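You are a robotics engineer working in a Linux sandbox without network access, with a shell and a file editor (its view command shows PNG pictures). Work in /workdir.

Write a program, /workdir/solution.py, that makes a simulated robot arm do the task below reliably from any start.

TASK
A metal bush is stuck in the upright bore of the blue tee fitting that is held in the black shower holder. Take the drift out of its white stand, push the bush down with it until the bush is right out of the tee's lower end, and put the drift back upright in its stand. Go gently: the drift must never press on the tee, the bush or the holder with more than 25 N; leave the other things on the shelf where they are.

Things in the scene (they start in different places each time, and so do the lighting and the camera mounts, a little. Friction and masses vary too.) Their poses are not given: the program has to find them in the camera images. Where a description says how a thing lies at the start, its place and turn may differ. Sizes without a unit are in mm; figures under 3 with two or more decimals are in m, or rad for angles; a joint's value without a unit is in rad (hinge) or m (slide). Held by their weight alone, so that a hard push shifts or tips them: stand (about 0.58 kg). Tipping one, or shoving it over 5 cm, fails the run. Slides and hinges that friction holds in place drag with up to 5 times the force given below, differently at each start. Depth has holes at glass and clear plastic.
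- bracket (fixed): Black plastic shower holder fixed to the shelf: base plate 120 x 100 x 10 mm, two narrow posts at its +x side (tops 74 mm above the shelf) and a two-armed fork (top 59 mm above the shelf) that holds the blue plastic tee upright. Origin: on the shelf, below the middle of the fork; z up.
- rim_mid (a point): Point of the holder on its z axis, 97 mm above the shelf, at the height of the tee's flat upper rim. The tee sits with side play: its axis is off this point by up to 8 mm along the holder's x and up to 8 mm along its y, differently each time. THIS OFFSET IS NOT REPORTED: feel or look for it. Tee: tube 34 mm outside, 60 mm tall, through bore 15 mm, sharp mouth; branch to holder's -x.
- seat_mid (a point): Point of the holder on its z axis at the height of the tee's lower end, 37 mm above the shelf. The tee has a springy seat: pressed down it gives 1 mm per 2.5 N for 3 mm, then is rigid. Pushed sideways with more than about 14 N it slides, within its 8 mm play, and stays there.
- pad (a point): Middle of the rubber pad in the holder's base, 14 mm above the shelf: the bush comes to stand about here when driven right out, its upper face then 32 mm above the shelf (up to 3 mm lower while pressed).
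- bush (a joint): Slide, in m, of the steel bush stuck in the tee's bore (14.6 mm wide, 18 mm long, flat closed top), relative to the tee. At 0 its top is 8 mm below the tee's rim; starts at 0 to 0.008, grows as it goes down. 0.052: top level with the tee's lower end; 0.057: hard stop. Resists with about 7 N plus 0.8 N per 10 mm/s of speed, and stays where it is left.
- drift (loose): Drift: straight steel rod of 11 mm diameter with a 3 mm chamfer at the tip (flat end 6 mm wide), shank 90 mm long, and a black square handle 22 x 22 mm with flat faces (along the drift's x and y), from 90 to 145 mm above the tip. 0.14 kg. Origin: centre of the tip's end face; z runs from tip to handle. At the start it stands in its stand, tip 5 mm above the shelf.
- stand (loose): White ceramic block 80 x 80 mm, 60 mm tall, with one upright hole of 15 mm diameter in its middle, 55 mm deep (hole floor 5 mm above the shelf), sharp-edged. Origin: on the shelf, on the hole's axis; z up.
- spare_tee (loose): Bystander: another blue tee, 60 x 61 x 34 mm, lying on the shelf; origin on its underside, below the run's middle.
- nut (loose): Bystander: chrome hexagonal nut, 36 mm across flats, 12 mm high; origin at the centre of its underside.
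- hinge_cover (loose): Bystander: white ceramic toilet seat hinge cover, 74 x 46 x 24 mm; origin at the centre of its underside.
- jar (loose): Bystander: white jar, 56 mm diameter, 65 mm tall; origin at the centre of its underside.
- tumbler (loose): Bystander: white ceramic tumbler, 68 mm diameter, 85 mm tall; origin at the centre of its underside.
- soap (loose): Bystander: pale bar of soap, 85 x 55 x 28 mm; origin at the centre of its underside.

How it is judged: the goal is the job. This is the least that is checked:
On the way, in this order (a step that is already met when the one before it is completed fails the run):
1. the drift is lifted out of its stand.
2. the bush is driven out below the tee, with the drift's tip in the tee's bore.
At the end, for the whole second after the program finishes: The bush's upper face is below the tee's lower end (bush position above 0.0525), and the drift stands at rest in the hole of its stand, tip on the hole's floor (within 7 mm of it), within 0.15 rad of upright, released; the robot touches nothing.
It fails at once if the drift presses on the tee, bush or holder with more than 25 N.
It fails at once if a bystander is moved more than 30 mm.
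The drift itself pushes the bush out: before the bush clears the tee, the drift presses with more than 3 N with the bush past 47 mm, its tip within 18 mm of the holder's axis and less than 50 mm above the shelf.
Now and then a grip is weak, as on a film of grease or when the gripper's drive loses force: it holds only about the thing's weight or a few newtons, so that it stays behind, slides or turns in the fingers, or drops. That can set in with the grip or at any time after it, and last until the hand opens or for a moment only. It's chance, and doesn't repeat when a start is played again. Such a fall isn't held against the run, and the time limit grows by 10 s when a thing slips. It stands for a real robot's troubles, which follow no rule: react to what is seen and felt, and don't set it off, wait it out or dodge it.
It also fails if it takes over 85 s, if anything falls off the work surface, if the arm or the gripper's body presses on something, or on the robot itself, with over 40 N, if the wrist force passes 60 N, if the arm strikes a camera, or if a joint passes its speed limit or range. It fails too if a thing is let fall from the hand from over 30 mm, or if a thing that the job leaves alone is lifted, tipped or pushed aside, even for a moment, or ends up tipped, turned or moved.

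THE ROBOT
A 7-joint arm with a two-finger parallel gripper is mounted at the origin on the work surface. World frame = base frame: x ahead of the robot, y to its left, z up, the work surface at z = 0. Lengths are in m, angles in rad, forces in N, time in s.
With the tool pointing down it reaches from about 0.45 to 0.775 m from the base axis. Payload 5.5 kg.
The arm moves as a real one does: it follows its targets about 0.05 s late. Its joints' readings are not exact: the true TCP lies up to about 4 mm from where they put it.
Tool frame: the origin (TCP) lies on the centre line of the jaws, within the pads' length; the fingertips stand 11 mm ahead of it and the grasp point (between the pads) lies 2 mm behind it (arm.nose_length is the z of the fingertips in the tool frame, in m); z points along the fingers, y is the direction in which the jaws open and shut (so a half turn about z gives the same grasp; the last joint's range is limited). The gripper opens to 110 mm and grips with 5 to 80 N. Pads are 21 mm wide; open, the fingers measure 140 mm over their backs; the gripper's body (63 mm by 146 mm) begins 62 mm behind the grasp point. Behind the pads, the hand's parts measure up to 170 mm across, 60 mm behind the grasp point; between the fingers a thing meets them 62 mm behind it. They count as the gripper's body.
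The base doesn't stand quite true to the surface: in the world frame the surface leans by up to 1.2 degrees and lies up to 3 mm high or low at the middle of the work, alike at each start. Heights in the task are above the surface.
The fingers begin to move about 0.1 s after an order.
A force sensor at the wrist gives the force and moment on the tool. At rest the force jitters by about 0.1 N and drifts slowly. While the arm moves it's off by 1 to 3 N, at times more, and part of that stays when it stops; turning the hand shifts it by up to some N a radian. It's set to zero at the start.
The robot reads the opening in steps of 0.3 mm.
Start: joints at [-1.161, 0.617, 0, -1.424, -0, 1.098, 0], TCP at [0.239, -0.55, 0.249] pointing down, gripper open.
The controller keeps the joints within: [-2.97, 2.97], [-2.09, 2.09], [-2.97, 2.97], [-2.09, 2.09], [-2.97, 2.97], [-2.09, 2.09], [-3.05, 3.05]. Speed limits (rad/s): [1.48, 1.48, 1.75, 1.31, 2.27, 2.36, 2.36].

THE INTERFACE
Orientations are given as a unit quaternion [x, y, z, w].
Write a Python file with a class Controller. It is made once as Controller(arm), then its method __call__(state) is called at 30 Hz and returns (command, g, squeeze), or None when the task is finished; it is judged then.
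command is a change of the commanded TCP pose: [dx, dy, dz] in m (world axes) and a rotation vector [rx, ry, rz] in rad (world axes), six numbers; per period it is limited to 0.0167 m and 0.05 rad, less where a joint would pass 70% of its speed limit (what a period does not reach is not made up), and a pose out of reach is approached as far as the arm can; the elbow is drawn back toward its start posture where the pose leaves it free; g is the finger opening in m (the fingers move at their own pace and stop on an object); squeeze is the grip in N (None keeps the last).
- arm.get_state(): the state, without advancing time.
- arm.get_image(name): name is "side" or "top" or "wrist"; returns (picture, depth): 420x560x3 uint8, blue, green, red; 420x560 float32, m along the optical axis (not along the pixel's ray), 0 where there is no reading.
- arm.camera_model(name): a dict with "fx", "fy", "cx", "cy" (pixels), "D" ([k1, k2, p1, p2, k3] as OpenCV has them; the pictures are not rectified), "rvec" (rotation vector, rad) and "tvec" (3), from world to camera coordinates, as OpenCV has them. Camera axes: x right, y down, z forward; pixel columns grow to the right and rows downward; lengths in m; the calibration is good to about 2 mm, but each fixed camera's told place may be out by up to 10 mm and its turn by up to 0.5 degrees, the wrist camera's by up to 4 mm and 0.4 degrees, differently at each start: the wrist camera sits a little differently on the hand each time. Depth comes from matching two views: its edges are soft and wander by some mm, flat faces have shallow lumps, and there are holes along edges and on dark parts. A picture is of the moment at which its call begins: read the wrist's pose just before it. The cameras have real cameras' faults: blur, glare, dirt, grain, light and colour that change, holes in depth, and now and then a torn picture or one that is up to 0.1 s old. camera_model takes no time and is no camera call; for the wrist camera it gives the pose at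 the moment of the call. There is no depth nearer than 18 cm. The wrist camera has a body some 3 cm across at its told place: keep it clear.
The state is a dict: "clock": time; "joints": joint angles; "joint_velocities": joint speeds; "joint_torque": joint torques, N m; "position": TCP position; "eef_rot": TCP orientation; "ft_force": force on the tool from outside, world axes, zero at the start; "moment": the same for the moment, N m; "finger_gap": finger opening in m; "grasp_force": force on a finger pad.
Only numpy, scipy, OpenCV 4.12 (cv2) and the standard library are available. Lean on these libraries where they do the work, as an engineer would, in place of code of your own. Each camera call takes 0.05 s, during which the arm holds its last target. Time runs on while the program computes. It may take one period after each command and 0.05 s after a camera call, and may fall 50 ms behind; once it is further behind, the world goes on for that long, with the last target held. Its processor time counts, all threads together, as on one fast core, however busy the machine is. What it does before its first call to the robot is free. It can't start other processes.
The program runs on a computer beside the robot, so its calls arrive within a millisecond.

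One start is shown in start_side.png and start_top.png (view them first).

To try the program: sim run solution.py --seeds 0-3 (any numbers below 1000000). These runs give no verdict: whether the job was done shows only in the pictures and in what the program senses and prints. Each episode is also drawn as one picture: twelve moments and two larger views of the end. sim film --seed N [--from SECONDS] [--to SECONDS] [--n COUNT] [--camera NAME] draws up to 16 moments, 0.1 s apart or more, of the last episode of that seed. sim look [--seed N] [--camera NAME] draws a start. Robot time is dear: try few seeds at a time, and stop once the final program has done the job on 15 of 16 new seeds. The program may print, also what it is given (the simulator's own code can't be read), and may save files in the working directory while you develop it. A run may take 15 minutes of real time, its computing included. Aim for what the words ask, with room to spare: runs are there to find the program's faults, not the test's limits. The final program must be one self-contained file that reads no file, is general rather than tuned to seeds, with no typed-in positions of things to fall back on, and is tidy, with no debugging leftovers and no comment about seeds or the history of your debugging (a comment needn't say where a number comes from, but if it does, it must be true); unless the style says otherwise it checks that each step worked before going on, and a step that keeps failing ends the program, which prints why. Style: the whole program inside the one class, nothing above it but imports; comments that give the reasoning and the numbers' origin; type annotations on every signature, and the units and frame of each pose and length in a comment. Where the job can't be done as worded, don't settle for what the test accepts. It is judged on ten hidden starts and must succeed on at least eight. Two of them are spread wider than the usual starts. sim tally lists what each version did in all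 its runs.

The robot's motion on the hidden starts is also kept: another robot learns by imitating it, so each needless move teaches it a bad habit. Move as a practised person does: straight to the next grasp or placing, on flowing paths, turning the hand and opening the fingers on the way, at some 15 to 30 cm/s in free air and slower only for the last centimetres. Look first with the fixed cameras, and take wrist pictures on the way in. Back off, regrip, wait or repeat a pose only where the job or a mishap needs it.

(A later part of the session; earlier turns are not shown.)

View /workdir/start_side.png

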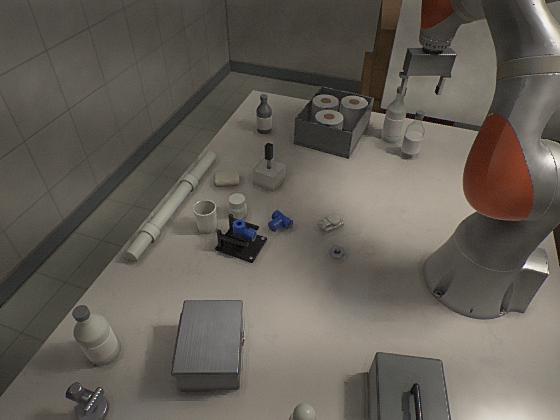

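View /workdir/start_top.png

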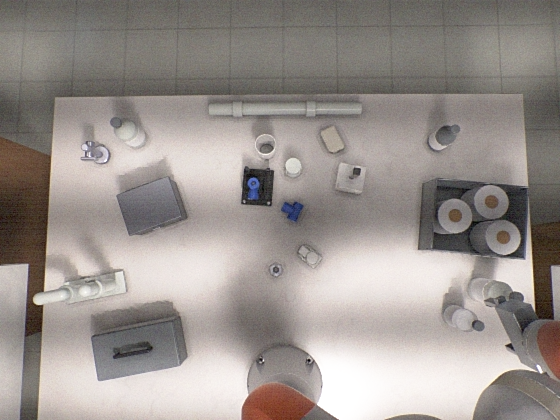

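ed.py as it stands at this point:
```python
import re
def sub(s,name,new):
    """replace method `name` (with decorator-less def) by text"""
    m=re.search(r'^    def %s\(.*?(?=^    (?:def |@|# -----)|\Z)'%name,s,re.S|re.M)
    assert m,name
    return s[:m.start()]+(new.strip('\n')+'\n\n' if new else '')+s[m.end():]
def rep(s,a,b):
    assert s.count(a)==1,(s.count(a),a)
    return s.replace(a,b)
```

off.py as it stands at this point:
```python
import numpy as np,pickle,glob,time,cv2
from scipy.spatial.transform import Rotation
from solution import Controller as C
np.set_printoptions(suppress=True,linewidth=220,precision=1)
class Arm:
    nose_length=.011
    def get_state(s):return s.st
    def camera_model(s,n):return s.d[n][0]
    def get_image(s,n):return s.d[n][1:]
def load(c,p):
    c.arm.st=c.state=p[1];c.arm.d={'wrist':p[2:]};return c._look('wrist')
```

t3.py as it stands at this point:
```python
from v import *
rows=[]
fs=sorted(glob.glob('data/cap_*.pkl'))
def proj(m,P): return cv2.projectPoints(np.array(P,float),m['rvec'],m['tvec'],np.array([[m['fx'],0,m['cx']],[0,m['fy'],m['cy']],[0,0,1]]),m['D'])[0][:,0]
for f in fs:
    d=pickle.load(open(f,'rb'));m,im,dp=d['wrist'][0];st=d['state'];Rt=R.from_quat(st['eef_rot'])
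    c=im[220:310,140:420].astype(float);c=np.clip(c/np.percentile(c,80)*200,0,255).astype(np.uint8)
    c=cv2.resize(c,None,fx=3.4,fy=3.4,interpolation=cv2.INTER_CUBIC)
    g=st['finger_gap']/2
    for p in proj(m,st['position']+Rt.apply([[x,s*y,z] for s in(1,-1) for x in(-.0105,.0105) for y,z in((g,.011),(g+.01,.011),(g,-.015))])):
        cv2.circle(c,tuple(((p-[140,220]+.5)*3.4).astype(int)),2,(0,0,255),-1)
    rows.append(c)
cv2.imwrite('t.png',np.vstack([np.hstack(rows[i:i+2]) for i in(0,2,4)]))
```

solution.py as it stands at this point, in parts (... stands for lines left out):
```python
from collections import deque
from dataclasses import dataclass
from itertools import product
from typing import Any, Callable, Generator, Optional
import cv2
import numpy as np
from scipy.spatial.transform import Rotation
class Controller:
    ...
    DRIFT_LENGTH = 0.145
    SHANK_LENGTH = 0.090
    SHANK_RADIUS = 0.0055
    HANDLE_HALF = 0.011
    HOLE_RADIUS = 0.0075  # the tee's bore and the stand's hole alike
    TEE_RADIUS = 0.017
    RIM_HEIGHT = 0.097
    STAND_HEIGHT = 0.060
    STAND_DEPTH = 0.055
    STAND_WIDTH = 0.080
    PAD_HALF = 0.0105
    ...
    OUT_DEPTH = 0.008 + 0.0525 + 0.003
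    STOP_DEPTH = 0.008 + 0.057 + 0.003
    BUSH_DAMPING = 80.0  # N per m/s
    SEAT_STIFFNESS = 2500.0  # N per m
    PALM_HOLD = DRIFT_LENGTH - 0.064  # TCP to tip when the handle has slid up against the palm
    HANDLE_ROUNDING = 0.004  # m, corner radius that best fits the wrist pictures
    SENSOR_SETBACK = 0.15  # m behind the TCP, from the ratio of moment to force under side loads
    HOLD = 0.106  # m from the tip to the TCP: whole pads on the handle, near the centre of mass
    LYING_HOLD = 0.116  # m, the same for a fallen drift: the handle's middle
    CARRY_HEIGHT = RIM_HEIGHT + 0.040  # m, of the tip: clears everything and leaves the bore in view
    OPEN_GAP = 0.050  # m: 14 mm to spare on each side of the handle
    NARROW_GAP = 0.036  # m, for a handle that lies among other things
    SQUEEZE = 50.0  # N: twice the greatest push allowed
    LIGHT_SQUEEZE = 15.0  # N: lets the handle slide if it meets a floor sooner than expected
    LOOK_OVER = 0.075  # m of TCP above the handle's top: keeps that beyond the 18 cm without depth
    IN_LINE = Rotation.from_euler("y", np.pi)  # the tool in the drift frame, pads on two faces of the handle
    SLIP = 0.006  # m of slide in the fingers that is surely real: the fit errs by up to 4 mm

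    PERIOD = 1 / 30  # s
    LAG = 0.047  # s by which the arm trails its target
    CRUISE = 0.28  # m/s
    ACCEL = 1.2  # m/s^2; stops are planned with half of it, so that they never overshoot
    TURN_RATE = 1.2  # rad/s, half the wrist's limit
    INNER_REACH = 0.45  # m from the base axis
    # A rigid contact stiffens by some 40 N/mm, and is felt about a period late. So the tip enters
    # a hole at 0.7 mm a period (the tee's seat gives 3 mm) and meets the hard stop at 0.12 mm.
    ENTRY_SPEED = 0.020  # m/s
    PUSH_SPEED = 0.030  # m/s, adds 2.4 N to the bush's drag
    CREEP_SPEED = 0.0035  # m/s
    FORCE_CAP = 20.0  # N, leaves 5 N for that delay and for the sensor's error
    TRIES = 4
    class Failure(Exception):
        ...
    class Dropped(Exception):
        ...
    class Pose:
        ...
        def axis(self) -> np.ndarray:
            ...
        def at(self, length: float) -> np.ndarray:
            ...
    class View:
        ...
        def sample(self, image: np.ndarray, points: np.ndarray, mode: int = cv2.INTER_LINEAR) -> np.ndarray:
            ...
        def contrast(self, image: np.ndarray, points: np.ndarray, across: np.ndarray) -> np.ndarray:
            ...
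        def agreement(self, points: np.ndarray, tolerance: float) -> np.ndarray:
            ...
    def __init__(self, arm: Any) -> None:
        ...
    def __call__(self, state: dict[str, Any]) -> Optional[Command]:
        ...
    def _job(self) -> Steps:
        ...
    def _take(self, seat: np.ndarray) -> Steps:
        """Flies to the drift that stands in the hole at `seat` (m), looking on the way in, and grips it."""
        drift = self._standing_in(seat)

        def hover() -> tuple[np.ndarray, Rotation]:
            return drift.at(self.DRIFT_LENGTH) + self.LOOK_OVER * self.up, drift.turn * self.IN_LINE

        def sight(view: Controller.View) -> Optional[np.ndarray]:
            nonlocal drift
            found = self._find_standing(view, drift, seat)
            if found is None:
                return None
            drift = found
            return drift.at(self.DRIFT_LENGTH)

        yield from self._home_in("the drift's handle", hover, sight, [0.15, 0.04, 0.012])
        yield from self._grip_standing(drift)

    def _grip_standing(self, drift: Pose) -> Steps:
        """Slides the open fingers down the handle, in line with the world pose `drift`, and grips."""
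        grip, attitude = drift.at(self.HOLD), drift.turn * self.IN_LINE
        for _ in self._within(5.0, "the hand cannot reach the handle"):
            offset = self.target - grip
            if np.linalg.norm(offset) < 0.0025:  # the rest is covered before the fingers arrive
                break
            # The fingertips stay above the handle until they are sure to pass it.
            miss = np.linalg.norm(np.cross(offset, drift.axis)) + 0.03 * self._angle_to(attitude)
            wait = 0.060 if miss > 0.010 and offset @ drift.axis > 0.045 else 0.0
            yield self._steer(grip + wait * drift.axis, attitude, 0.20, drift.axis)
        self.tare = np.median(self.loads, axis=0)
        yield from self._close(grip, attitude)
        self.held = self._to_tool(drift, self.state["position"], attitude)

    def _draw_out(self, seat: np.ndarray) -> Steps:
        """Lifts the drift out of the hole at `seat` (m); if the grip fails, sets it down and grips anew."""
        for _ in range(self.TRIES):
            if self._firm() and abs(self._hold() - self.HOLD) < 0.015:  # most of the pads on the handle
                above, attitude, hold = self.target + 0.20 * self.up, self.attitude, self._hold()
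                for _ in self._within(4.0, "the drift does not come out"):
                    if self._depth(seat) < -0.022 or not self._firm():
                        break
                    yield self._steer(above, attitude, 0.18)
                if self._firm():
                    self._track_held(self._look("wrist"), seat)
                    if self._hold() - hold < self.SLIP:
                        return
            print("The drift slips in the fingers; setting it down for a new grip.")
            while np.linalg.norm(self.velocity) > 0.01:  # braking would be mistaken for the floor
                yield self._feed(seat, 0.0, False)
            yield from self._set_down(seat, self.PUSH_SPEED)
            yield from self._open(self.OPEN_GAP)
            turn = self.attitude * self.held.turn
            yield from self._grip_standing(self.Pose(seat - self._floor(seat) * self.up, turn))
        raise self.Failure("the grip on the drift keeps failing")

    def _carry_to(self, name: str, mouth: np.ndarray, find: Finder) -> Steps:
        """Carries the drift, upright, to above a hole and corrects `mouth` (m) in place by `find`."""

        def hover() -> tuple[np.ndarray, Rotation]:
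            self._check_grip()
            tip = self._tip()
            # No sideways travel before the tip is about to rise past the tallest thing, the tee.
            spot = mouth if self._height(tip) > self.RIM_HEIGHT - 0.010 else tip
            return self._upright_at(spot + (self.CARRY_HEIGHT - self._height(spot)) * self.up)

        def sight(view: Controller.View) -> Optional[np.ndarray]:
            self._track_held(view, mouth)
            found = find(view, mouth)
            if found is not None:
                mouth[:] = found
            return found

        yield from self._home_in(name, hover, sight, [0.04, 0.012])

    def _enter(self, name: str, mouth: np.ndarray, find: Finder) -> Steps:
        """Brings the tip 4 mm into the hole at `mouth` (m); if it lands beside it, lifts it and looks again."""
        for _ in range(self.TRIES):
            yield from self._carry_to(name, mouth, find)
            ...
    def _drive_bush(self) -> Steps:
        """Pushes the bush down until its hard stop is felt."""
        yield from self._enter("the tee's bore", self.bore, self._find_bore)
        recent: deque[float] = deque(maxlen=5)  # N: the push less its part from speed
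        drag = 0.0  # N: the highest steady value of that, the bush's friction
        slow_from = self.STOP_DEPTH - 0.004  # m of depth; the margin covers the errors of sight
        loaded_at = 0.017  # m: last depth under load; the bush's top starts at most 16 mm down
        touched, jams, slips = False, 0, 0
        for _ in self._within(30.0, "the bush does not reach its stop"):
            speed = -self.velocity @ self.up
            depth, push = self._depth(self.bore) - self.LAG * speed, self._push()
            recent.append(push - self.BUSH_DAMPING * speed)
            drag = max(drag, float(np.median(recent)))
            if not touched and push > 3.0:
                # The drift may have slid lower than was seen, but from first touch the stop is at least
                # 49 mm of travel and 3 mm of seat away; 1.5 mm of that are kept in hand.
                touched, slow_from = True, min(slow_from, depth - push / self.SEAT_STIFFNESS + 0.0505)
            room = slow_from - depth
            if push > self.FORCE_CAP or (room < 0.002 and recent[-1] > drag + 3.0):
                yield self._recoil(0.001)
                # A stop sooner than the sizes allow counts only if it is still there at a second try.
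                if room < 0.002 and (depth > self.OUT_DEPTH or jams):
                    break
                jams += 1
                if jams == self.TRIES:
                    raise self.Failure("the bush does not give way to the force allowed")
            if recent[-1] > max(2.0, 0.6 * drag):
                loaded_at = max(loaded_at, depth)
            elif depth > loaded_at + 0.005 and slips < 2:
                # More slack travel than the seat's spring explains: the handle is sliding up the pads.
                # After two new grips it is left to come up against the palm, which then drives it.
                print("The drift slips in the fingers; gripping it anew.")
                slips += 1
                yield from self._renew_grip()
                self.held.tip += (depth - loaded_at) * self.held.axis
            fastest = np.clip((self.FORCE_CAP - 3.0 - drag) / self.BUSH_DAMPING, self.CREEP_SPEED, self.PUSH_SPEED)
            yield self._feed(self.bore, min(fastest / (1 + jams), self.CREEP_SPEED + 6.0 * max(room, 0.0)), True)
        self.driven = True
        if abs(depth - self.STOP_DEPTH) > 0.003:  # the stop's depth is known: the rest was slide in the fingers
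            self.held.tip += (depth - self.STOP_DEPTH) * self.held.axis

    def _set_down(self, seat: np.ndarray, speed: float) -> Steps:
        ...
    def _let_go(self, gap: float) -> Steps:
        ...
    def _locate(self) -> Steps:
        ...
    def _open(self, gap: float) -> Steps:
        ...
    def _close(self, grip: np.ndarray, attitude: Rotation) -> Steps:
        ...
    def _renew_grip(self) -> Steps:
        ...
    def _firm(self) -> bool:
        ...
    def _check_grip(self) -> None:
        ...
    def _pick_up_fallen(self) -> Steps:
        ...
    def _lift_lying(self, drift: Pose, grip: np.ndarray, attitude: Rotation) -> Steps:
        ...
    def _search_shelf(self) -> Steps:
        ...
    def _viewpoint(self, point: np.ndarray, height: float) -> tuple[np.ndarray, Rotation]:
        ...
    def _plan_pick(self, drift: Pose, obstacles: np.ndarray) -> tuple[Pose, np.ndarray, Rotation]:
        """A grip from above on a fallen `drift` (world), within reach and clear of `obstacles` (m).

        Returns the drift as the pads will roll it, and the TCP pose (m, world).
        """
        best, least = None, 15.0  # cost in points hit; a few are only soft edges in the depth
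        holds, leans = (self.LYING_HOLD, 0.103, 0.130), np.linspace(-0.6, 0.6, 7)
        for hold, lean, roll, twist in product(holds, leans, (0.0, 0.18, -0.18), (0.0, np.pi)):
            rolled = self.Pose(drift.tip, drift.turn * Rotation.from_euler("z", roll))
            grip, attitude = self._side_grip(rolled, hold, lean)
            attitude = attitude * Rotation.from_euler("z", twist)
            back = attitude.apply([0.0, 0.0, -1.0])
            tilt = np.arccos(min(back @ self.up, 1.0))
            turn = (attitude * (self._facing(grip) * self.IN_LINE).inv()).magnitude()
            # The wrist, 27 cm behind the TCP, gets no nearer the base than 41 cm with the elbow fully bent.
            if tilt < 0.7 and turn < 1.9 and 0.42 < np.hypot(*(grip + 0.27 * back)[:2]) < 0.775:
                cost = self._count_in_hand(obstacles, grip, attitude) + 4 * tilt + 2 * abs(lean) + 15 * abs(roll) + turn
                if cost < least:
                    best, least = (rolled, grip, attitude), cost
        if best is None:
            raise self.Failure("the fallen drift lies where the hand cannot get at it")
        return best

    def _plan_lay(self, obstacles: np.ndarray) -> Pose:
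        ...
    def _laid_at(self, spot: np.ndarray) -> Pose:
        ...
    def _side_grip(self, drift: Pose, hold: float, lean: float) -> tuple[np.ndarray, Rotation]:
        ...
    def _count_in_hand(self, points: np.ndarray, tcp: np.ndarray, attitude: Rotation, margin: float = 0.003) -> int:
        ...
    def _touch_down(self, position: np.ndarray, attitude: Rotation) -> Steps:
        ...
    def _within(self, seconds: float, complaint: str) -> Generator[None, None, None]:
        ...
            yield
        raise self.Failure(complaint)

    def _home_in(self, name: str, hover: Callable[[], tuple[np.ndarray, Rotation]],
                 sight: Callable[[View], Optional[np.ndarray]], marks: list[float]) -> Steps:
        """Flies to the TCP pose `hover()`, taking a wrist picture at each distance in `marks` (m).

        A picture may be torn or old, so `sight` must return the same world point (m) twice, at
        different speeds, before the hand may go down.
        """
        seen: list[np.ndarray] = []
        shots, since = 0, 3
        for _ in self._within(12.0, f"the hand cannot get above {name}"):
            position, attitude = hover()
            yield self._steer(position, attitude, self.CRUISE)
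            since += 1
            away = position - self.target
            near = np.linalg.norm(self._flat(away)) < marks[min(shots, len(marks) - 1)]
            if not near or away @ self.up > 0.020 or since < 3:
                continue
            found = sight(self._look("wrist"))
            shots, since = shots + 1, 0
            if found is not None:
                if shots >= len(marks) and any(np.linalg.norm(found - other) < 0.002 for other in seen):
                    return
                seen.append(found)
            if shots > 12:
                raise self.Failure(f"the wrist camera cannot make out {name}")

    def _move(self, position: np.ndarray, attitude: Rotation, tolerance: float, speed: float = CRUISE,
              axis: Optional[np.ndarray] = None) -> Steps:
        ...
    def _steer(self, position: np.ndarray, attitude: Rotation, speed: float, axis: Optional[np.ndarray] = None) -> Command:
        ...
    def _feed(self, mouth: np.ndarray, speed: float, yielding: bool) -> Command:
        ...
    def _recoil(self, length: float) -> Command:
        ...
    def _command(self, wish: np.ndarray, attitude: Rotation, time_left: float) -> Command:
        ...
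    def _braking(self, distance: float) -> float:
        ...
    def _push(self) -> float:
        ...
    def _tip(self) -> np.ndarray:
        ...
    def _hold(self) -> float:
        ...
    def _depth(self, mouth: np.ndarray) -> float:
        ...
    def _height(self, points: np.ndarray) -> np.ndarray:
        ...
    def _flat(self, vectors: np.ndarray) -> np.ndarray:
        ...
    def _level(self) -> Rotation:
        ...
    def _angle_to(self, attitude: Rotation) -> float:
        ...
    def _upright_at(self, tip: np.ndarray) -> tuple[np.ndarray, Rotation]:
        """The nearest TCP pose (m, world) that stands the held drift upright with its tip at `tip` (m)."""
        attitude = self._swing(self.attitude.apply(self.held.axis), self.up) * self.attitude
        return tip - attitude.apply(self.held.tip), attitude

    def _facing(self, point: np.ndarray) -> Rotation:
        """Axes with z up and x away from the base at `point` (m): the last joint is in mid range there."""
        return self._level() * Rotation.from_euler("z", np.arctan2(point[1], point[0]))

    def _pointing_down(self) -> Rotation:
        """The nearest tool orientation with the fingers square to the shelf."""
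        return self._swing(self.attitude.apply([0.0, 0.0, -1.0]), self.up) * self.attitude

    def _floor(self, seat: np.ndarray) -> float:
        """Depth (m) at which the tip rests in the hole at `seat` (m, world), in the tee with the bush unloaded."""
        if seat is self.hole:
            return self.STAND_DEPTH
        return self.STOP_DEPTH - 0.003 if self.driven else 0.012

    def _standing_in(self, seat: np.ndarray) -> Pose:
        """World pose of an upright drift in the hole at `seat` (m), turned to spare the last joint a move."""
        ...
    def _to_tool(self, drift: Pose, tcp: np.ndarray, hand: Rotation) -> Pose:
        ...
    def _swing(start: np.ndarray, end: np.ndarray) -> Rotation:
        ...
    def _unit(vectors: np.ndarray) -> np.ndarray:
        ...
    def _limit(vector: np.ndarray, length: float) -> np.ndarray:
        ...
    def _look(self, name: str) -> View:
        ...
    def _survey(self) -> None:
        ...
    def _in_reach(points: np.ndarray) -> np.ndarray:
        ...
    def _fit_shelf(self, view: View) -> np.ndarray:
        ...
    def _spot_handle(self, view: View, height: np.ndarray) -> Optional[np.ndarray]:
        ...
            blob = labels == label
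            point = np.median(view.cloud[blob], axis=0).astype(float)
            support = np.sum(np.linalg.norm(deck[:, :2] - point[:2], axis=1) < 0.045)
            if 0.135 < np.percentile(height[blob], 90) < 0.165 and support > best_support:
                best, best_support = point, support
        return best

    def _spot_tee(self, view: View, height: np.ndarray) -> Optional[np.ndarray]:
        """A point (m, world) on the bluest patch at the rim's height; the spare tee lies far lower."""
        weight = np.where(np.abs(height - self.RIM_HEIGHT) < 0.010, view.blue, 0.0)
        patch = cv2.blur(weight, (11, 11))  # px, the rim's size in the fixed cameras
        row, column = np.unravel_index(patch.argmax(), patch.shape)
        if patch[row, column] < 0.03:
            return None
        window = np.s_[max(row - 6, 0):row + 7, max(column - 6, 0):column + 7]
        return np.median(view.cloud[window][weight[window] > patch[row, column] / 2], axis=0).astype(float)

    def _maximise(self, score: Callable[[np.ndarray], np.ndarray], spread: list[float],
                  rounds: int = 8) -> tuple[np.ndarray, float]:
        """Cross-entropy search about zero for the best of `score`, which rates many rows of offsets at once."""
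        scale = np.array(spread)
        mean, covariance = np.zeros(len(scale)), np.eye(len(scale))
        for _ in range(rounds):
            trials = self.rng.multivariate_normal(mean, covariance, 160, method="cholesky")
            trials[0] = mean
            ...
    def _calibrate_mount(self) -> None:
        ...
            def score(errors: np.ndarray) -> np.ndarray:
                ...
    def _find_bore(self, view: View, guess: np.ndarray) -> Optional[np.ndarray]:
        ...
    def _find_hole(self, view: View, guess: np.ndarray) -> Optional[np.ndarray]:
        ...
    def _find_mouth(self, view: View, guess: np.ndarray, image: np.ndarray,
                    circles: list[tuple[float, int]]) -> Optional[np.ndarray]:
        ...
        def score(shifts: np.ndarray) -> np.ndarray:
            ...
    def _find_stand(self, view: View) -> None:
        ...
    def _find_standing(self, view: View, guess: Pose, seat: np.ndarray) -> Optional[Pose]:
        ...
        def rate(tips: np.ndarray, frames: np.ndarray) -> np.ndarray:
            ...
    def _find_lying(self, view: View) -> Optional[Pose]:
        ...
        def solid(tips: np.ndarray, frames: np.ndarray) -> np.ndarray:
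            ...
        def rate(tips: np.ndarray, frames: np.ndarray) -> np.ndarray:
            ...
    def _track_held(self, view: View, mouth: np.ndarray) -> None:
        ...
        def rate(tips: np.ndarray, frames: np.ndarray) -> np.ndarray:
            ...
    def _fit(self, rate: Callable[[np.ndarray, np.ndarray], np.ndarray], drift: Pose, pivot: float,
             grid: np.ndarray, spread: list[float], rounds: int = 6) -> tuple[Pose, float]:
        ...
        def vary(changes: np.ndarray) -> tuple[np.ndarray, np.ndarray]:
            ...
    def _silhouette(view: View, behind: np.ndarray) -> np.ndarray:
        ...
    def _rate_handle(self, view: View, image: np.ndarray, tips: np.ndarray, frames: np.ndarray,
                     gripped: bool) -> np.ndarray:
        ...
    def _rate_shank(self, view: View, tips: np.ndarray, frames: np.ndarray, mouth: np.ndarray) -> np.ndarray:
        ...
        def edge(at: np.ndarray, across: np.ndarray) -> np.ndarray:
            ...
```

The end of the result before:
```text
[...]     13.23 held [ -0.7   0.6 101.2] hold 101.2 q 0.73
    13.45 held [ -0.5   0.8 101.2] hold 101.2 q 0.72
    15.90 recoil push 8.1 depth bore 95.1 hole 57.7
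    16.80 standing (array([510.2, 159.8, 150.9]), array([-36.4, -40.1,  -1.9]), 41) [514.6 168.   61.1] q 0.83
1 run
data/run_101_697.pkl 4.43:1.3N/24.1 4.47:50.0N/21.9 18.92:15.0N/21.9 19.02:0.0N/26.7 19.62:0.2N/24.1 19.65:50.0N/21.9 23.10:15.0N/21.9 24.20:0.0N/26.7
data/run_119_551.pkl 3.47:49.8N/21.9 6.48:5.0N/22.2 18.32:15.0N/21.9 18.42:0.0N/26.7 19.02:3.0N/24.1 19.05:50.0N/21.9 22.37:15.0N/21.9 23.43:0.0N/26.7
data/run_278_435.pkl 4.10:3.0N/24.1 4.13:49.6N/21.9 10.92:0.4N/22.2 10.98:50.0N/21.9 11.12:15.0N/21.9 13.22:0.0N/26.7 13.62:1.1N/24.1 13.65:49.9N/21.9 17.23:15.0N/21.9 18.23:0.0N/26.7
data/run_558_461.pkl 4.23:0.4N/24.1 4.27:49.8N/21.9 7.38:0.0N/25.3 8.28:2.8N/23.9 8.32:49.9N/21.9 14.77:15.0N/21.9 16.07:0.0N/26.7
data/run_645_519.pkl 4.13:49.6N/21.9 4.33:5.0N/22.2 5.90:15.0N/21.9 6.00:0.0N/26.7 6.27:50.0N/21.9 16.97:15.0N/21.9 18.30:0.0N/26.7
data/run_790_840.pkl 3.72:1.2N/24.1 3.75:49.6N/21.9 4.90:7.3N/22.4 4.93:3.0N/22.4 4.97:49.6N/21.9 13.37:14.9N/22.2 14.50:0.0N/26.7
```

```bash
cd /workdir; cat > e9.py <<'E'
from ed import *
s=open('solution.py').read()
s=rep(s,'''            if recent[-1] > max(2.0, 0.6 * drag):
                loaded_at = max(loaded_at, depth)
            elif depth > loaded_at + 0.005 and slips < 2:
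                # More slack travel than the seat's spring explains: the handle is sliding up the pads.
                # After two new grips it is left to come up against the palm, which then drives it.
''','''            if recent[-1] > max(2.0, 0.6 * drag):
                loaded_at = max(loaded_at, depth)
            # More slack travel than the seat's spring explains means that the handle slides up the pads.
            # After two new grips it is left to come up against the palm, which then drives it.
            if slips < 2 and (depth > loaded_at + 0.005 or (depth > 0.017 and not self._firm())):
''')
s=rep(s,"self.held.tip += (depth - loaded_at) * self.held.axis","self.held.tip += max(depth - loaded_at, 0.0) * self.held.axis")
s=rep(s,'''            while np.linalg.norm(self.velocity) > 0.01:  # braking would be mistaken for the floor
                yield''','''            for _ in self._within(2.0, "the hand does not come to rest"):
                if np.linalg.norm(self.velocity) < 0.01:  # braking would be mistaken for the floor
                    break
                yield''')
s=rep(s,'''            return drift.at(self.DRIFT_LENGTH) + self.LOOK_OVER * self.up, drift.turn * self.IN_LINE
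''','''            over = drift.at(self.DRIFT_LENGTH) + self.LOOK_OVER * self.up
            return over, self._reachable(drift.turn * self.IN_LINE, over, np.zeros(3))
''')
s=rep(s,"        grip, attitude = drift.at(self.HOLD), drift.turn * self.IN_LINE\n","        grip = drift.at(self.HOLD)\n        attitude = self._reachable(drift.turn * self.IN_LINE, grip, np.zeros(3))\n")
s=rep(s,'''self.up) * self.attitude
        return tip - attitude.apply(self.held.tip), attitude
''','''self.up) * self.attitude
        attitude = self._reachable(attitude, tip, self.held.tip)
        return tip - attitude.apply(self.held.tip), attitude

    def _reachable(self, attitude: Rotation, pivot: np.ndarray, offset: np.ndarray) -> Rotation:
        """`attitude`, tilted about `pivot` (m, world; at `offset` in the tool frame) if the wrist is out of range."""
        lever = attitude.apply([0.0, 0.0, -self.WRIST_SETBACK] - offset)
        radius = np.hypot(*(pivot + lever)[:2])
        tilt = (np.clip(radius, *self.WRIST_RANGE) - radius) / lever[2]
        return Rotation.from_rotvec(self._facing(pivot).apply([0.0, tilt, 0.0])) * attitude
''')
s=rep(s,'''            # The wrist, 27 cm behind the TCP, gets no nearer the base than 41 cm with the elbow fully bent.
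            if tilt < 0.7 and turn < 1.9 and 0.42 < np.hypot(*(grip + 0.27 * back)[:2]) < 0.775:''','''            wrist = np.hypot(*(grip + self.WRIST_SETBACK * back)[:2])
            if tilt < 0.7 and turn < 1.9 and self.WRIST_RANGE[0] < wrist < self.WRIST_RANGE[1]:''')
s=rep(s,"    # A rigid contact","    WRIST_SETBACK = 0.273  # m from the TCP back to the wrist's centre\n    WRIST_RANGE = (0.418, 0.775)  # m of that centre from the base axis; the elbow's limit is met at 0.41\n    # A rigid contact")
s=rep(s,"[0.15, 0.04, 0.012])","[0.15, 0.04, 0.012], 0.003)")
s=rep(s,"[0.04, 0.012])","[0.04, 0.010], 0.002)")
s=rep(s,"marks: list[float]) -> Steps:","marks: list[float], tolerance: float) -> Steps:")
s=rep(s,"np.linalg.norm(found - other) < 0.002","np.linalg.norm(found - other) < tolerance")
s=rep(s,'''must return the same world point (m) twice, at
        different speeds, before the hand may go down.''','''must return the same world point (m) twice, within
        `tolerance` (m), before the hand may go down.''')
open('solution.py','w').write(s)
E
python3 e9.py
cat > t11.py <<'E'
from off import *
S=[]
for f in sorted(glob.glob('data/cap_*.pkl')):
    d=pickle.load(open(f,'rb'));S.append((d['state'],{n:d[n][0] for n in('top','side','wrist')}))
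for f in sorted(glob.glob('data/run_*.pkl')):
    p=pickle.load(open(f,'rb'))[1];S.append((p[0][1],{n:p[i][2:] for i,n in enumerate(('top','side','wrist'))}))
for st,d in S:
    a=Arm();a.st=st;a.d=d;c=C(a);c.state=st
    for n in('top','side'):
        v=c._look(n);pl=c._fit_shelf(v);h=v.cloud@np.r_[-pl[:2],1]-pl[2];h[~c._in_reach(v.cloud)]=np.nan
        t=c._spot_handle(v,h);b=c._spot_tee(v,h)
        p=cv2.blur(np.where(abs(h-.097)<.01,v.blue,0.),(11,11));m=p.max();r,k=np.unravel_index(p.argmax(),p.shape);p[r-18:r+18,k-18:k+18]=0
        print(n,t is not None and t*1e3,b is not None and b*1e3,'%.3f %.3f'%(m,p.max()),end=' | ')
    print()
E
python3 t11.py
```

```text
top [539.  105.4 151. ] [ 592.1 -197.    99.2] 0.129 0.071 | side [542.7 122.2 138.3] [ 598.6 -182.2   91.1] 0.129 0.029 | 
top [440.3 309.6 146.3] [491.6 -84.5  86.3] 0.117 0.064 | side [442.9 309.5 140.2] [493.2 -91.3  87.7] 0.205 0.050 | 
top [ 591.1 -184.9  141.1] [572.5 104.8  96.8] 0.257 0.199 | side [ 590.6 -171.6  128.7] [576.6 115.3  90. ] 0.267 0.064 | 
top [ 591.2 -100.9  143.9] [659.  162.4  97.5] 0.186 0.082 | side [589.5 -98.4 120.5] [648.7 169.4  83.9] 0.381 0.090 | 
top [571.3 229.9 140.4] [ 527.1 -156.6   85.4] 0.188 0.048 | side [566.9 243.1 144.4] [ 528.9 -143.8   89.6] 0.169 0.072 | 
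top [ 445.3 -234.6  135.6] [624.7  83.2  87.2] 0.162 0.073 | side [ 448.2 -238.6  121.8] [628.1  80.9  83. ] 0.253 0.111 | 
top [457.9 227.3 137.9] [ 614.2 -100.5   83.2] 0.272 0.031 | side [455.2 239.  139.6] [608.2 -90.5  81.9] 0.210 0.082 | 
top [ 470.3 -154.2  134.5] [526.3 171.2  89.2] 0.241 0.092 | side [ 479.6 -156.9  140. ] [535.3 167.7 100.7] 0.311 0.084 | 
top [409.7 135.8 151.4] [ 435.3 -254.3   97.6] 0.141 0.059 | side [415.1 150.6 135.4] [ 444.6 -248.8   83.2] 0.079 0.072 | 
top [514.5 163.7 142. ] [635.5 -54.5  89.3] 0.225 0.069 | side [513.3 172.  144.9] [631.5 -45.6  91.2] 0.183 0.082 | 
top [579.2 112.7 135.8] [ 495.  -241.4   82.1] 0.176 0.055 | side [581.4 109.3 139. ] [ 498.3 -245.1   90.4] 0.154 0.077 | 
top [599.3 -86.5 146.2] [637.2 215.3 102.8] 0.193 0.069 | side [586.5 -94.3 117.1] [622.4 203.7  81. ] 0.348 0.095 |
```

```bash
cd /workdir; cat > e10.py <<'E'
from ed import *
s=open('solution.py').read()
s=sub(s,'_spot_tee','''
    def _spot_tee(self, view: View, height: np.ndarray) -> Optional[np.ndarray]:
        """A point (m, world) on the bluest small patch at the rim's height; the spare tee lies far lower."""
        level = np.abs(height - self.RIM_HEIGHT) < 0.010
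        weight = np.where(level, np.maximum(view.blue, 0.0) / (view.grey + 0.2), 0.0)
        # The rim is 11 px wide in the fixed cameras; a wider face or a long edge is something else.
        patch = cv2.blur(weight, (11, 11)) * (cv2.blur(level.astype(np.float32), (41, 41)) < 0.17)
        row, column = np.unravel_index(patch.argmax(), patch.shape)
        if patch[row, column] < 0.08:
            return None
        window = np.s_[max(row - 6, 0):row + 7, max(column - 6, 0):column + 7]
        return np.median(view.cloud[window][weight[window] > patch[row, column] / 2], axis=0).astype(float)
''')
open('solution.py','w').write(s)
t=open('t11.py').read()
t=t.replace("p=cv2.blur(np.where(abs(h-.097)<.01,v.blue,0.),(11,11));m=p.max();r,k=np.unravel_index(p.argmax(),p.shape);","L=abs(h-.097)<.01;W=cv2.blur(L.astype(np.float32),(41,41));p=cv2.blur(np.where(L,np.maximum(v.blue,0)/(v.grey+.2),0.),(11,11))*(W<.17);m=p.max();r,k=np.unravel_index(p.argmax(),p.shape);print('W %.2f'%W[r,k],end=' ');")
open('t11.py','w').write(t)
E
python3 e10.py; python3 t11.py
```

```text
W 0.06 top [539.  105.4 151. ] [ 592.1 -197.    99.2] 0.203 0.040 | W 0.02 side [542.7 122.2 138.3] [ 598.6 -182.2   91.1] 0.215 0.012 | 
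W 0.03 top [440.3 309.6 146.3] [491.6 -84.5  86.3] 0.155 0.063 | W 0.03 side [442.9 309.5 140.2] [493.2 -91.3  87.7] 0.303 0.029 | 
W 0.05 top [ 591.1 -184.9  141.1] [572.5 104.8  96.8] 0.361 0.050 | W 0.04 side [ 590.6 -171.6  128.7] [576.6 115.3  90. ] 0.379 0.029 | 
W 0.05 top [ 591.2 -100.9  143.9] [659.  162.4  97.5] 0.231 0.058 | W 0.05 side [589.5 -98.4 120.5] [648.7 169.4  83.9] 0.559 0.043 | 
W 0.04 top [571.3 229.9 140.4] [ 527.1 -156.6   85.4] 0.259 0.044 | W 0.02 side [566.9 243.1 144.4] [ 528.9 -143.8   89.6] 0.235 0.019 | 
W 0.03 top [ 445.3 -234.6  135.6] [624.7  83.2  87.2] 0.217 0.040 | W 0.04 side [ 448.2 -238.6  121.8] [628.1  80.9  83. ] 0.400 0.031 | 
W 0.05 top [457.9 227.3 137.9] [ 614.2 -100.5   83.2] 0.386 0.043 | W 0.03 side [455.2 239.  139.6] [608.2 -90.5  81.9] 0.307 0.035 | 
W 0.05 top [ 470.3 -154.2  134.5] [526.3 171.3  89.2] 0.317 0.039 | W 0.06 side [ 479.6 -156.9  140. ] [535.1 167.4 100.7] 0.413 0.032 | 
W 0.04 top [409.7 135.8 151.4] [ 435.3 -254.3   97.6] 0.221 0.058 | W 0.02 side [415.1 150.6 135.4] [ 444.6 -248.8   83.2] 0.150 0.016 | 
W 0.04 top [514.5 163.7 142. ] [635.5 -54.5  89.3] 0.281 0.047 | W 0.03 side [513.3 172.  144.9] [631.5 -45.6  91.2] 0.271 0.034 | 
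W 0.05 top [579.2 112.7 135.8] [ 495.  -241.4   82.1] 0.213 0.036 | W 0.04 side [581.4 109.3 139. ] [ 498.5 -245.4   90.3] 0.229 0.017 | 
W 0.05 top [599.3 -86.5 146.2] [637.2 215.3 102.8] 0.267 0.036 | W 0.06 side [586.5 -94.3 117.1] [622.6 203.4  81. ] 0.560 0.020 |
```

```bash
cd /workdir; wc solution.py; awk 'length>120{print FILENAME": "FNR": "length}' solution.py; sed -n 1,420p solution.py
```

```bash
cd /workdir; sed -n 421,760p solution.py
```

```bash
cd /workdir; sed -n 761,1200p solution.py
```

```text
 1096  7879 64436 solution.py
solution.py: 465: 122
solution.py: 614: 123
solution.py: 988: 121
from collections import deque
from dataclasses import dataclass
from itertools import product
from typing import Any, Callable, Generator, Optional

import cv2
import numpy as np
from scipy.spatial.transform import Rotation


class Controller:
    """Takes the drift from its stand, drives the bush out of the tee and puts the drift back.

    Units are m, rad, N and s. Points and directions are in the world frame unless marked "tool frame"
    or "drift frame". "Height" and "up" are measured along the shelf's normal. The job is written as
    generators that yield one command per period.
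    """

    # (change of TCP pose: m and rad in world axes; finger opening in m; squeeze in N)
    Command = tuple[np.ndarray, float, float]
    Steps = Generator[Command, None, Any]

    # Sizes from the task's description, in m.
    DRIFT_LENGTH = 0.145
    SHANK_LENGTH = 0.090
    SHANK_RADIUS = 0.0055
    HANDLE_HALF = 0.011
    HOLE_RADIUS = 0.0075  # the tee's bore and the stand's hole alike
    TEE_RADIUS = 0.017
    RIM_HEIGHT = 0.097
    STAND_HEIGHT = 0.060
    STAND_DEPTH = 0.055
    STAND_WIDTH = 0.080
    PAD_HALF = 0.0105
    # Tip depths below the unloaded rim: 8 mm to the bush, plus its travel, plus the seat's 3 mm.
    OUT_DEPTH = 0.008 + 0.0525 + 0.003
    STOP_DEPTH = 0.008 + 0.057 + 0.003
    BUSH_DAMPING = 80.0  # N per m/s
    SEAT_STIFFNESS = 2500.0  # N per m
    PALM_HOLD = DRIFT_LENGTH - 0.064  # TCP to tip when the handle has slid up against the palm

    HANDLE_ROUNDING = 0.004  # m, corner radius that best fits the wrist pictures
    SENSOR_SETBACK = 0.15  # m behind the TCP, from the ratio of moment to force under side loads
    HOLD = 0.106  # m from the tip to the TCP: whole pads on the handle, near the centre of mass
    LYING_HOLD = 0.116  # m, the same for a fallen drift: the handle's middle
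    CARRY_HEIGHT = RIM_HEIGHT + 0.040  # m, of the tip: clears everything and leaves the bore in view
    OPEN_GAP = 0.050  # m: 14 mm to spare on each side of the handle
    NARROW_GAP = 0.036  # m, for a handle that lies among other things
    SQUEEZE = 50.0  # N: twice the greatest push allowed
    LIGHT_SQUEEZE = 15.0  # N: lets the handle slide if it meets a floor sooner than expected
    LOOK_OVER = 0.075  # m of TCP above the handle's top: keeps that beyond the 18 cm without depth
    IN_LINE = Rotation.from_euler("y", np.pi)  # the tool in the drift frame, pads on two faces of the handle
    SLIP = 0.006  # m of slide in the fingers that is surely real: the fit errs by up to 4 mm

    PERIOD = 1 / 30  # s
    LAG = 0.047  # s by which the arm trails its target
    CRUISE = 0.28  # m/s
    ACCEL = 1.2  # m/s^2; stops are planned with half of it, so that they never overshoot
    TURN_RATE = 1.2  # rad/s, half the wrist's limit
    INNER_REACH = 0.45  # m from the base axis
    WRIST_SETBACK = 0.273  # m from the TCP back to the wrist's centre
    WRIST_RANGE = (0.418, 0.775)  # m of that centre from the base axis; the elbow's limit is met at 0.41
    # A rigid contact stiffens by some 40 N/mm, and is felt about a period late. So the tip enters
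    # a hole at 0.7 mm a period (the tee's seat gives 3 mm) and meets the hard stop at 0.12 mm.
    ENTRY_SPEED = 0.020  # m/s
    PUSH_SPEED = 0.030  # m/s, adds 2.4 N to the bush's drag
    CREEP_SPEED = 0.0035  # m/s
    FORCE_CAP = 20.0  # N, leaves 5 N for that delay and for the sensor's error
    TRIES = 4

    class Failure(Exception):
        """A step keeps failing, so the program ends."""

    class Dropped(Exception):
        """The drift is no longer between the fingers."""

    @dataclass
    class Pose:
        """Pose of the drift: its tip (m) and its axes (z from tip to handle) in some parent frame."""

        tip: np.ndarray
        turn: Rotation

        @property
        def axis(self) -> np.ndarray:
            return self.turn.as_matrix()[:, 2]

        def at(self, length: float) -> np.ndarray:
            """The point of the axis `length` m from the tip, in the parent frame."""
            return self.tip + length * self.axis

    @dataclass
    class View:
        """One picture and where it was taken from."""

        focal: np.ndarray  # px
        centre: np.ndarray  # px
        axes: np.ndarray  # 3x3, world to camera
        eye: np.ndarray  # m, world
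        grey: np.ndarray  # brightness, about 1 on the shelf
        blue: np.ndarray  # blue minus red on the same scale, about 0 on the shelf
        depth: np.ndarray  # m along the optical axis, 0 without a reading
        cloud: np.ndarray  # m, world, per pixel; NaN without a reading
        tcp: np.ndarray  # m, world
        hand: Rotation  # tool to world

        def sample(self, image: np.ndarray, points: np.ndarray, mode: int = cv2.INTER_LINEAR) -> np.ndarray:
            """Values of `image` at N x M world points (m). For the wrist camera: it has no distortion."""
            local = (points - self.eye) @ self.axes.T
            pixels = local[..., :2] / local[..., 2:] * self.focal + self.centre
            return cv2.remap(image, pixels.astype(np.float32), None, mode, borderMode=cv2.BORDER_REPLICATE)

        def contrast(self, image: np.ndarray, points: np.ndarray, across: np.ndarray) -> np.ndarray:
            """Rise of `image` over two pixels, at world points (m), along the unit vectors `across`."""
            step = across * np.linalg.norm(points - self.eye, axis=-1, keepdims=True) / self.focal[0]
            return self.sample(image, points + step) - self.sample(image, points - step)

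        def agreement(self, points: np.ndarray, tolerance: float) -> np.ndarray:
            """1 where the depth shows a surface at the world points (m), falling to half at `tolerance` (m)."""
            error = self.sample(self.depth, points, cv2.INTER_NEAREST) - (points - self.eye) @ self.axes[2]
            return 1 / (1 + (error / tolerance) ** 2)

    # (picture, guess of a hole's mouth in m) -> the mouth, or None
    Finder = Callable[[View, np.ndarray], Optional[np.ndarray]]

    def __init__(self, arm: Any) -> None:
        self.arm = arm
        self.rng = np.random.default_rng(0)
        self.rays: dict[str, np.ndarray] = {}  # camera frame, per pixel, scaled to z = 1
        self.mount_error = np.zeros(3)  # m, tool frame: true minus told place of the wrist camera
        self.up = np.array([0.0, 0.0, 1.0])  # the shelf's normal
        self.shelf = 0.0  # m: the shelf is the plane  point . up = shelf
        self.bore = np.zeros(3)  # m: middle of the tee's mouth
        self.hole = np.zeros(3)  # m: middle of the stand's mouth
        self.held = self.Pose(np.zeros(3), Rotation.identity())  # the drift in the tool frame
        self.last_tip = np.zeros(3)  # m: where the drift was last known to be in the fingers
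        self.clutter = np.zeros((0, 3))  # m: points of the things on the shelf at the start
        self.shaken = False  # there has been a sign that the drift may have slid since it was gripped
        self.driven = False  # the bush is out
        self.state: dict[str, Any] = {}
        self.target = np.zeros(3)  # m: commanded TCP position
        self.attitude = Rotation.identity()  # commanded orientation, tool to world
        self.velocity = np.zeros(3)  # m/s, commanded
        self.spin = np.zeros(3)  # rad/s, commanded
        self.gap = self.OPEN_GAP  # m, commanded
        self.squeeze = self.SQUEEZE  # N, commanded
        self.loads: deque[np.ndarray] = deque(maxlen=10)  # latest wrist forces (N) and moments (N m)
        self.tare = np.zeros(6)  # the same with the drift hanging free
        self.job = self._job()

    def __call__(self, state: dict[str, Any]) -> Optional[Command]:
        self.state = state
        self.loads.append(np.r_[state["ft_force"], state["moment"]])
        try:
            return next(self.job, None)
        except self.Failure as reason:
            print(f"Stopped: {reason}.")
            return None

    # ---------------------------------------------------------------- the job

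    def _job(self) -> Steps:
        self.target = np.array(self.state["position"])
        self.attitude = Rotation.from_quat(self.state["eef_rot"])
        self._survey()
        self._calibrate_mount()
        seat: Optional[np.ndarray] = self.hole  # mouth of the hole the drift stands in; None once it has fallen
        for _ in range(self.TRIES + 1):
            try:
                if seat is None:
                    yield from self._pick_up_fallen()
                else:
                    yield from self._take(seat)
                    yield from self._draw_out(seat)
                    if not self.driven:
                        yield from self._drive_bush()
                        yield from self._draw_out(self.bore)
                yield from self._enter("the stand's hole", self.hole, self._find_hole)
                yield from self._set_down(self.hole, 0.10)
                yield from self._let_go(self.OPEN_GAP)
            except self.Dropped:
                print("The drift is not in the fingers; looking for it.")
            seat = yield from self._locate()
            if self.driven and seat is self.hole:
                print("Done: the bush is out and the drift is back in its stand.")
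                return
        raise self.Failure("the drift keeps slipping from the fingers")

    def _take(self, seat: np.ndarray) -> Steps:
        """Flies to the drift that stands in the hole at `seat` (m), looking on the way in, and grips it."""
        drift = self._standing_in(seat)

        def hover() -> tuple[np.ndarray, Rotation]:
            over = drift.at(self.DRIFT_LENGTH) + self.LOOK_OVER * self.up
            return over, self._reachable(drift.turn * self.IN_LINE, over, np.zeros(3))

        def sight(view: Controller.View) -> Optional[np.ndarray]:
            nonlocal drift
            found = self._find_standing(view, drift, seat)
            if found is None:
                return None
            drift = found
            return drift.at(self.DRIFT_LENGTH)

        yield from self._home_in("the drift's handle", hover, sight, [0.15, 0.04, 0.012], 0.003)
        yield from self._grip_standing(drift)

    def _grip_standing(self, drift: Pose) -> Steps:
        """Slides the open fingers down the handle, in line with the world pose `drift`, and grips."""
        grip = drift.at(self.HOLD)
        attitude = self._reachable(drift.turn * self.IN_LINE, grip, np.zeros(3))
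        for _ in self._within(5.0, "the hand cannot reach the handle"):
            offset = self.target - grip
            if np.linalg.norm(offset) < 0.0025:  # the rest is covered before the fingers arrive
                break
            # The fingertips stay above the handle until they are sure to pass it.
            miss = np.linalg.norm(np.cross(offset, drift.axis)) + 0.03 * self._angle_to(attitude)
            wait = 0.060 if miss > 0.010 and offset @ drift.axis > 0.045 else 0.0
            yield self._steer(grip + wait * drift.axis, attitude, 0.20, drift.axis)
        self.tare = np.median(self.loads, axis=0)
        yield from self._close(grip, attitude)
        self.held = self._to_tool(drift, self.state["position"], attitude)

    def _draw_out(self, seat: np.ndarray) -> Steps:
        """Lifts the drift out of the hole at `seat` (m); if the grip fails, sets it down and grips anew."""
        for _ in range(self.TRIES):
            if self._firm() and abs(self._hold() - self.HOLD) < 0.015:  # most of the pads on the handle
                above, attitude, hold = self.target + 0.20 * self.up, self.attitude, self._hold()
                for _ in self._within(4.0, "the drift does not come out"):
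                    if self._depth(seat) < -0.022 or not self._firm():
                        break
                    yield self._steer(above, attitude, 0.18)
                if self._firm():
                    self._track_held(self._look("wrist"), seat)
                    if self._hold() - hold < self.SLIP:
                        return
            print("The drift slips in the fingers; setting it down for a new grip.")
            for _ in self._within(2.0, "the hand does not come to rest"):
                if np.linalg.norm(self.velocity) < 0.01:  # braking would be mistaken for the floor
                    break
                yield self._feed(seat, 0.0, False)
            yield from self._set_down(seat, self.PUSH_SPEED)
            yield from self._open(self.OPEN_GAP)
            turn = self.attitude * self.held.turn
            yield from self._grip_standing(self.Pose(seat - self._floor(seat) * self.up, turn))
        raise self.Failure("the grip on the drift keeps failing")

    def _carry_to(self, name: str, mouth: np.ndarray, find: Finder) -> Steps:
        """Carries the drift, upright, to above a hole and corrects `mouth` (m) in place by `find`."""

        def hover() -> tuple[np.ndarray, Rotation]:
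            self._check_grip()
            tip = self._tip()
            # No sideways travel before the tip is about to rise past the tallest thing, the tee.
            spot = mouth if self._height(tip) > self.RIM_HEIGHT - 0.010 else tip
            return self._upright_at(spot + (self.CARRY_HEIGHT - self._height(spot)) * self.up)

        def sight(view: Controller.View) -> Optional[np.ndarray]:
            self._track_held(view, mouth)
            found = find(view, mouth)
            if found is not None:
                mouth[:] = found
            return found

        yield from self._home_in(name, hover, sight, [0.04, 0.010], 0.002)

    def _enter(self, name: str, mouth: np.ndarray, find: Finder) -> Steps:
        """Brings the tip 4 mm into the hole at `mouth` (m); if it lands beside it, lifts it and looks again."""
        for _ in range(self.TRIES):
            yield from self._carry_to(name, mouth, find)
            for _ in self._within(4.0, f"the drift cannot be lined up with {name}"):
                depth = self._depth(mouth)
                if depth > -0.003:
                    break
                off = np.linalg.norm(self._flat(self._tip() - mouth))
                room = max(0.0, -depth - 0.007)
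                speed = min(self._braking(room) + self.ENTRY_SPEED, 0.15)
                yield self._feed(mouth, 0.0 if off > 0.001 + 0.5 * room else speed, False)
            self.tare = np.median(list(self.loads)[-5:], axis=0)
            for _ in self._within(2.0, f"the drift does not go down into {name}"):
                if self._push() > 4.0:
                    break
                if self._depth(mouth) > 0.004:
                    return
                yield self._feed(mouth, self.ENTRY_SPEED, True)
            print(f"The tip missed {name}; looking again.")
            self.shaken = True
            yield self._recoil(0.001)
        raise self.Failure(f"the tip keeps missing {name}")

    def _drive_bush(self) -> Steps:
        """Pushes the bush down until its hard stop is felt."""
        yield from self._enter("the tee's bore", self.bore, self._find_bore)
        recent: deque[float] = deque(maxlen=5)  # N: the push less its part from speed
        drag = 0.0  # N: the highest steady value of that, the bush's friction
        slow_from = self.STOP_DEPTH - 0.004  # m of depth; the margin covers the errors of sight
        loaded_at = 0.017  # m: last depth under load; the bush's top starts at most 16 mm down
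        touched, jams, slips = False, 0, 0
        for _ in self._within(30.0, "the bush does not reach its stop"):
            speed = -self.velocity @ self.up
            depth, push = self._depth(self.bore) - self.LAG * speed, self._push()
            recent.append(push - self.BUSH_DAMPING * speed)
            drag = max(drag, float(np.median(recent)))
            if not touched and push > 3.0:
                # The drift may have slid lower than was seen, but from first touch the stop is at least
                # 49 mm of travel and 3 mm of seat away; 1.5 mm of that are kept in hand.
                touched, slow_from = True, min(slow_from, depth - push / self.SEAT_STIFFNESS + 0.0505)
            room = slow_from - depth
            if push > self.FORCE_CAP or (room < 0.002 and recent[-1] > drag + 3.0):
                yield self._recoil(0.001)
                # A stop sooner than the sizes allow counts only if it is still there at a second try.
                if room < 0.002 and (depth > self.OUT_DEPTH or jams):
                    break
                jams += 1
                if jams == self.TRIES:
                    raise self.Failure("the bush does not give way to the force allowed")
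            if recent[-1] > max(2.0, 0.6 * drag):
                loaded_at = max(loaded_at, depth)
            # More slack travel than the seat's spring explains means that the handle slides up the pads.
            # After two new grips it is left to come up against the palm, which then drives it.
            if slips < 2 and (depth > loaded_at + 0.005 or (depth > 0.017 and not self._firm())):
                print("The drift slips in the fingers; gripping it anew.")
                slips += 1
                yield from self._renew_grip()
                self.held.tip += max(depth - loaded_at, 0.0) * self.held.axis
            fastest = np.clip((self.FORCE_CAP - 3.0 - drag) / self.BUSH_DAMPING, self.CREEP_SPEED, self.PUSH_SPEED)
            yield self._feed(self.bore, min(fastest / (1 + jams), self.CREEP_SPEED + 6.0 * max(room, 0.0)), True)
        self.driven = True
        if abs(depth - self.STOP_DEPTH) > 0.003:  # the stop's depth is known: the rest was slide in the fingers
            self.held.tip += (depth - self.STOP_DEPTH) * self.held.axis

    def _set_down(self, seat: np.ndarray, speed: float) -> Steps:
        """Lowers the drift at up to `speed` (m/s) until the floor of the hole at `seat` (m) is felt."""
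        self.squeeze = self.LIGHT_SQUEEZE
        for _ in self._within(10.0, "the drift does not go down into the hole"):
            depth = self._depth(seat)
            room = self._floor(seat) - 0.002 - depth
            # The force reading is good to 3 N at speed and to 1 N when slow.
            if self._push() > (4.0 if np.linalg.norm(self.velocity) < 0.035 else 8.0) or room < -0.005:
                break
            fastest = speed if depth > 0.003 else self.ENTRY_SPEED
            yield self._feed(seat, min(fastest, 0.010 + 6.0 * max(room, 0.0)), True)
        yield self._recoil(0.0)

    def _let_go(self, gap: float) -> Steps:
        """Opens the fingers to `gap` (m) and draws them back along the tool's axis, clear of the handle."""
        yield from self._open(gap)
        place, attitude, back = self.target.copy(), self.attitude, self.attitude.apply([0.0, 0.0, -1.0])
        for _ in self._within(3.0, "the hand cannot leave the handle"):
            if (self.target - place) @ back > 0.055:
                return
            yield self._steer(place + 0.11 * back, attitude, 0.22, back)

    def _locate(self) -> Steps:
        """Looks at the hole where the drift was last; returns its mouth (m) if the drift stands there, else None."""
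        self.gap = self.OPEN_GAP
        for seat in (self.hole, self.bore):
            if np.linalg.norm(self._flat(self.last_tip - seat)) < 0.030:
                expected = self._standing_in(seat)
                over, attitude = expected.at(self.DRIFT_LENGTH + self.LOOK_OVER), self._pointing_down()
                yield from self._move(over, attitude, 0.006)
                for _ in range(self.TRIES):
                    drift = self._find_standing(self._look("wrist"), expected, seat)
                    if drift is not None and abs((drift.tip - expected.tip) @ self.up) < 0.007:
                        return seat
                    yield self._steer(over, attitude, 0.05)
        return None

    # ---------------------------------------------------------------- fingers

    def _open(self, gap: float) -> Steps:
        """Opens the fingers to `gap` (m) where they are."""
        self.gap = gap
        place, attitude = self.target.copy(), self.attitude
        for _ in self._within(2.0, "the fingers do not open"):
            if self.state["finger_gap"] > 2 * self.HANDLE_HALF + 0.010:
                return
            yield self._steer(place, attitude, 0.05)

    def _close(self, grip: np.ndarray, attitude: Rotation) -> Steps:
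        """Shuts the fingers with the TCP at `grip` (m) and checks that they have met the handle."""
        self.gap, self.squeeze = 0.0, self.SQUEEZE
        self.last_tip, self.shaken = grip, False
        steady = 0
        for _ in range(30):
            yield self._steer(grip, attitude, 0.05)
            on_handle = abs(self.state["finger_gap"] - 2 * self.HANDLE_HALF) < 0.004
            steady = steady + 1 if on_handle and self.state["grasp_force"] > 2.0 else 0
            if steady >= (2 if self._firm() else 6):
                return
        raise self.Dropped

    def _renew_grip(self) -> Steps:
        """Opens and shuts the fingers at once, before the drift, resting on the bush, has time to lean."""
        yield self._recoil(0.0)
        place, attitude = self.target.copy(), self.attitude
        yield from self._open(self.OPEN_GAP)
        yield from self._close(place, attitude)

    def _firm(self) -> bool:
        """Whether the pads press about as hard as ordered; they read within 2 N of it when all is well."""
        return self.state["grasp_force"] > 0.7 * self.SQUEEZE

    def _check_grip(self) -> None:
        """Notes a failing grip; raises Dropped when the fingers have shut past the shank's width."""
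        if self.state["finger_gap"] < 1.5 * self.SHANK_RADIUS:
            raise self.Dropped
        self.last_tip = self._tip()
        self.shaken = self.shaken or not self._firm()

    # ---------------------------------------------------------------- a fallen drift

    def _pick_up_fallen(self) -> Steps:
        """Gets a fallen drift into the fingers and upright over the stand.

        The hand cannot lie level so near the shelf, so it takes the drift leaning 45 degrees back and
        stands it up by leaning 45 degrees the other way. That needs room, and a drift that lies across
        the line from the base; one that lies otherwise is first laid so on a clear spot.
        """
        for _ in range(self.TRIES):
```

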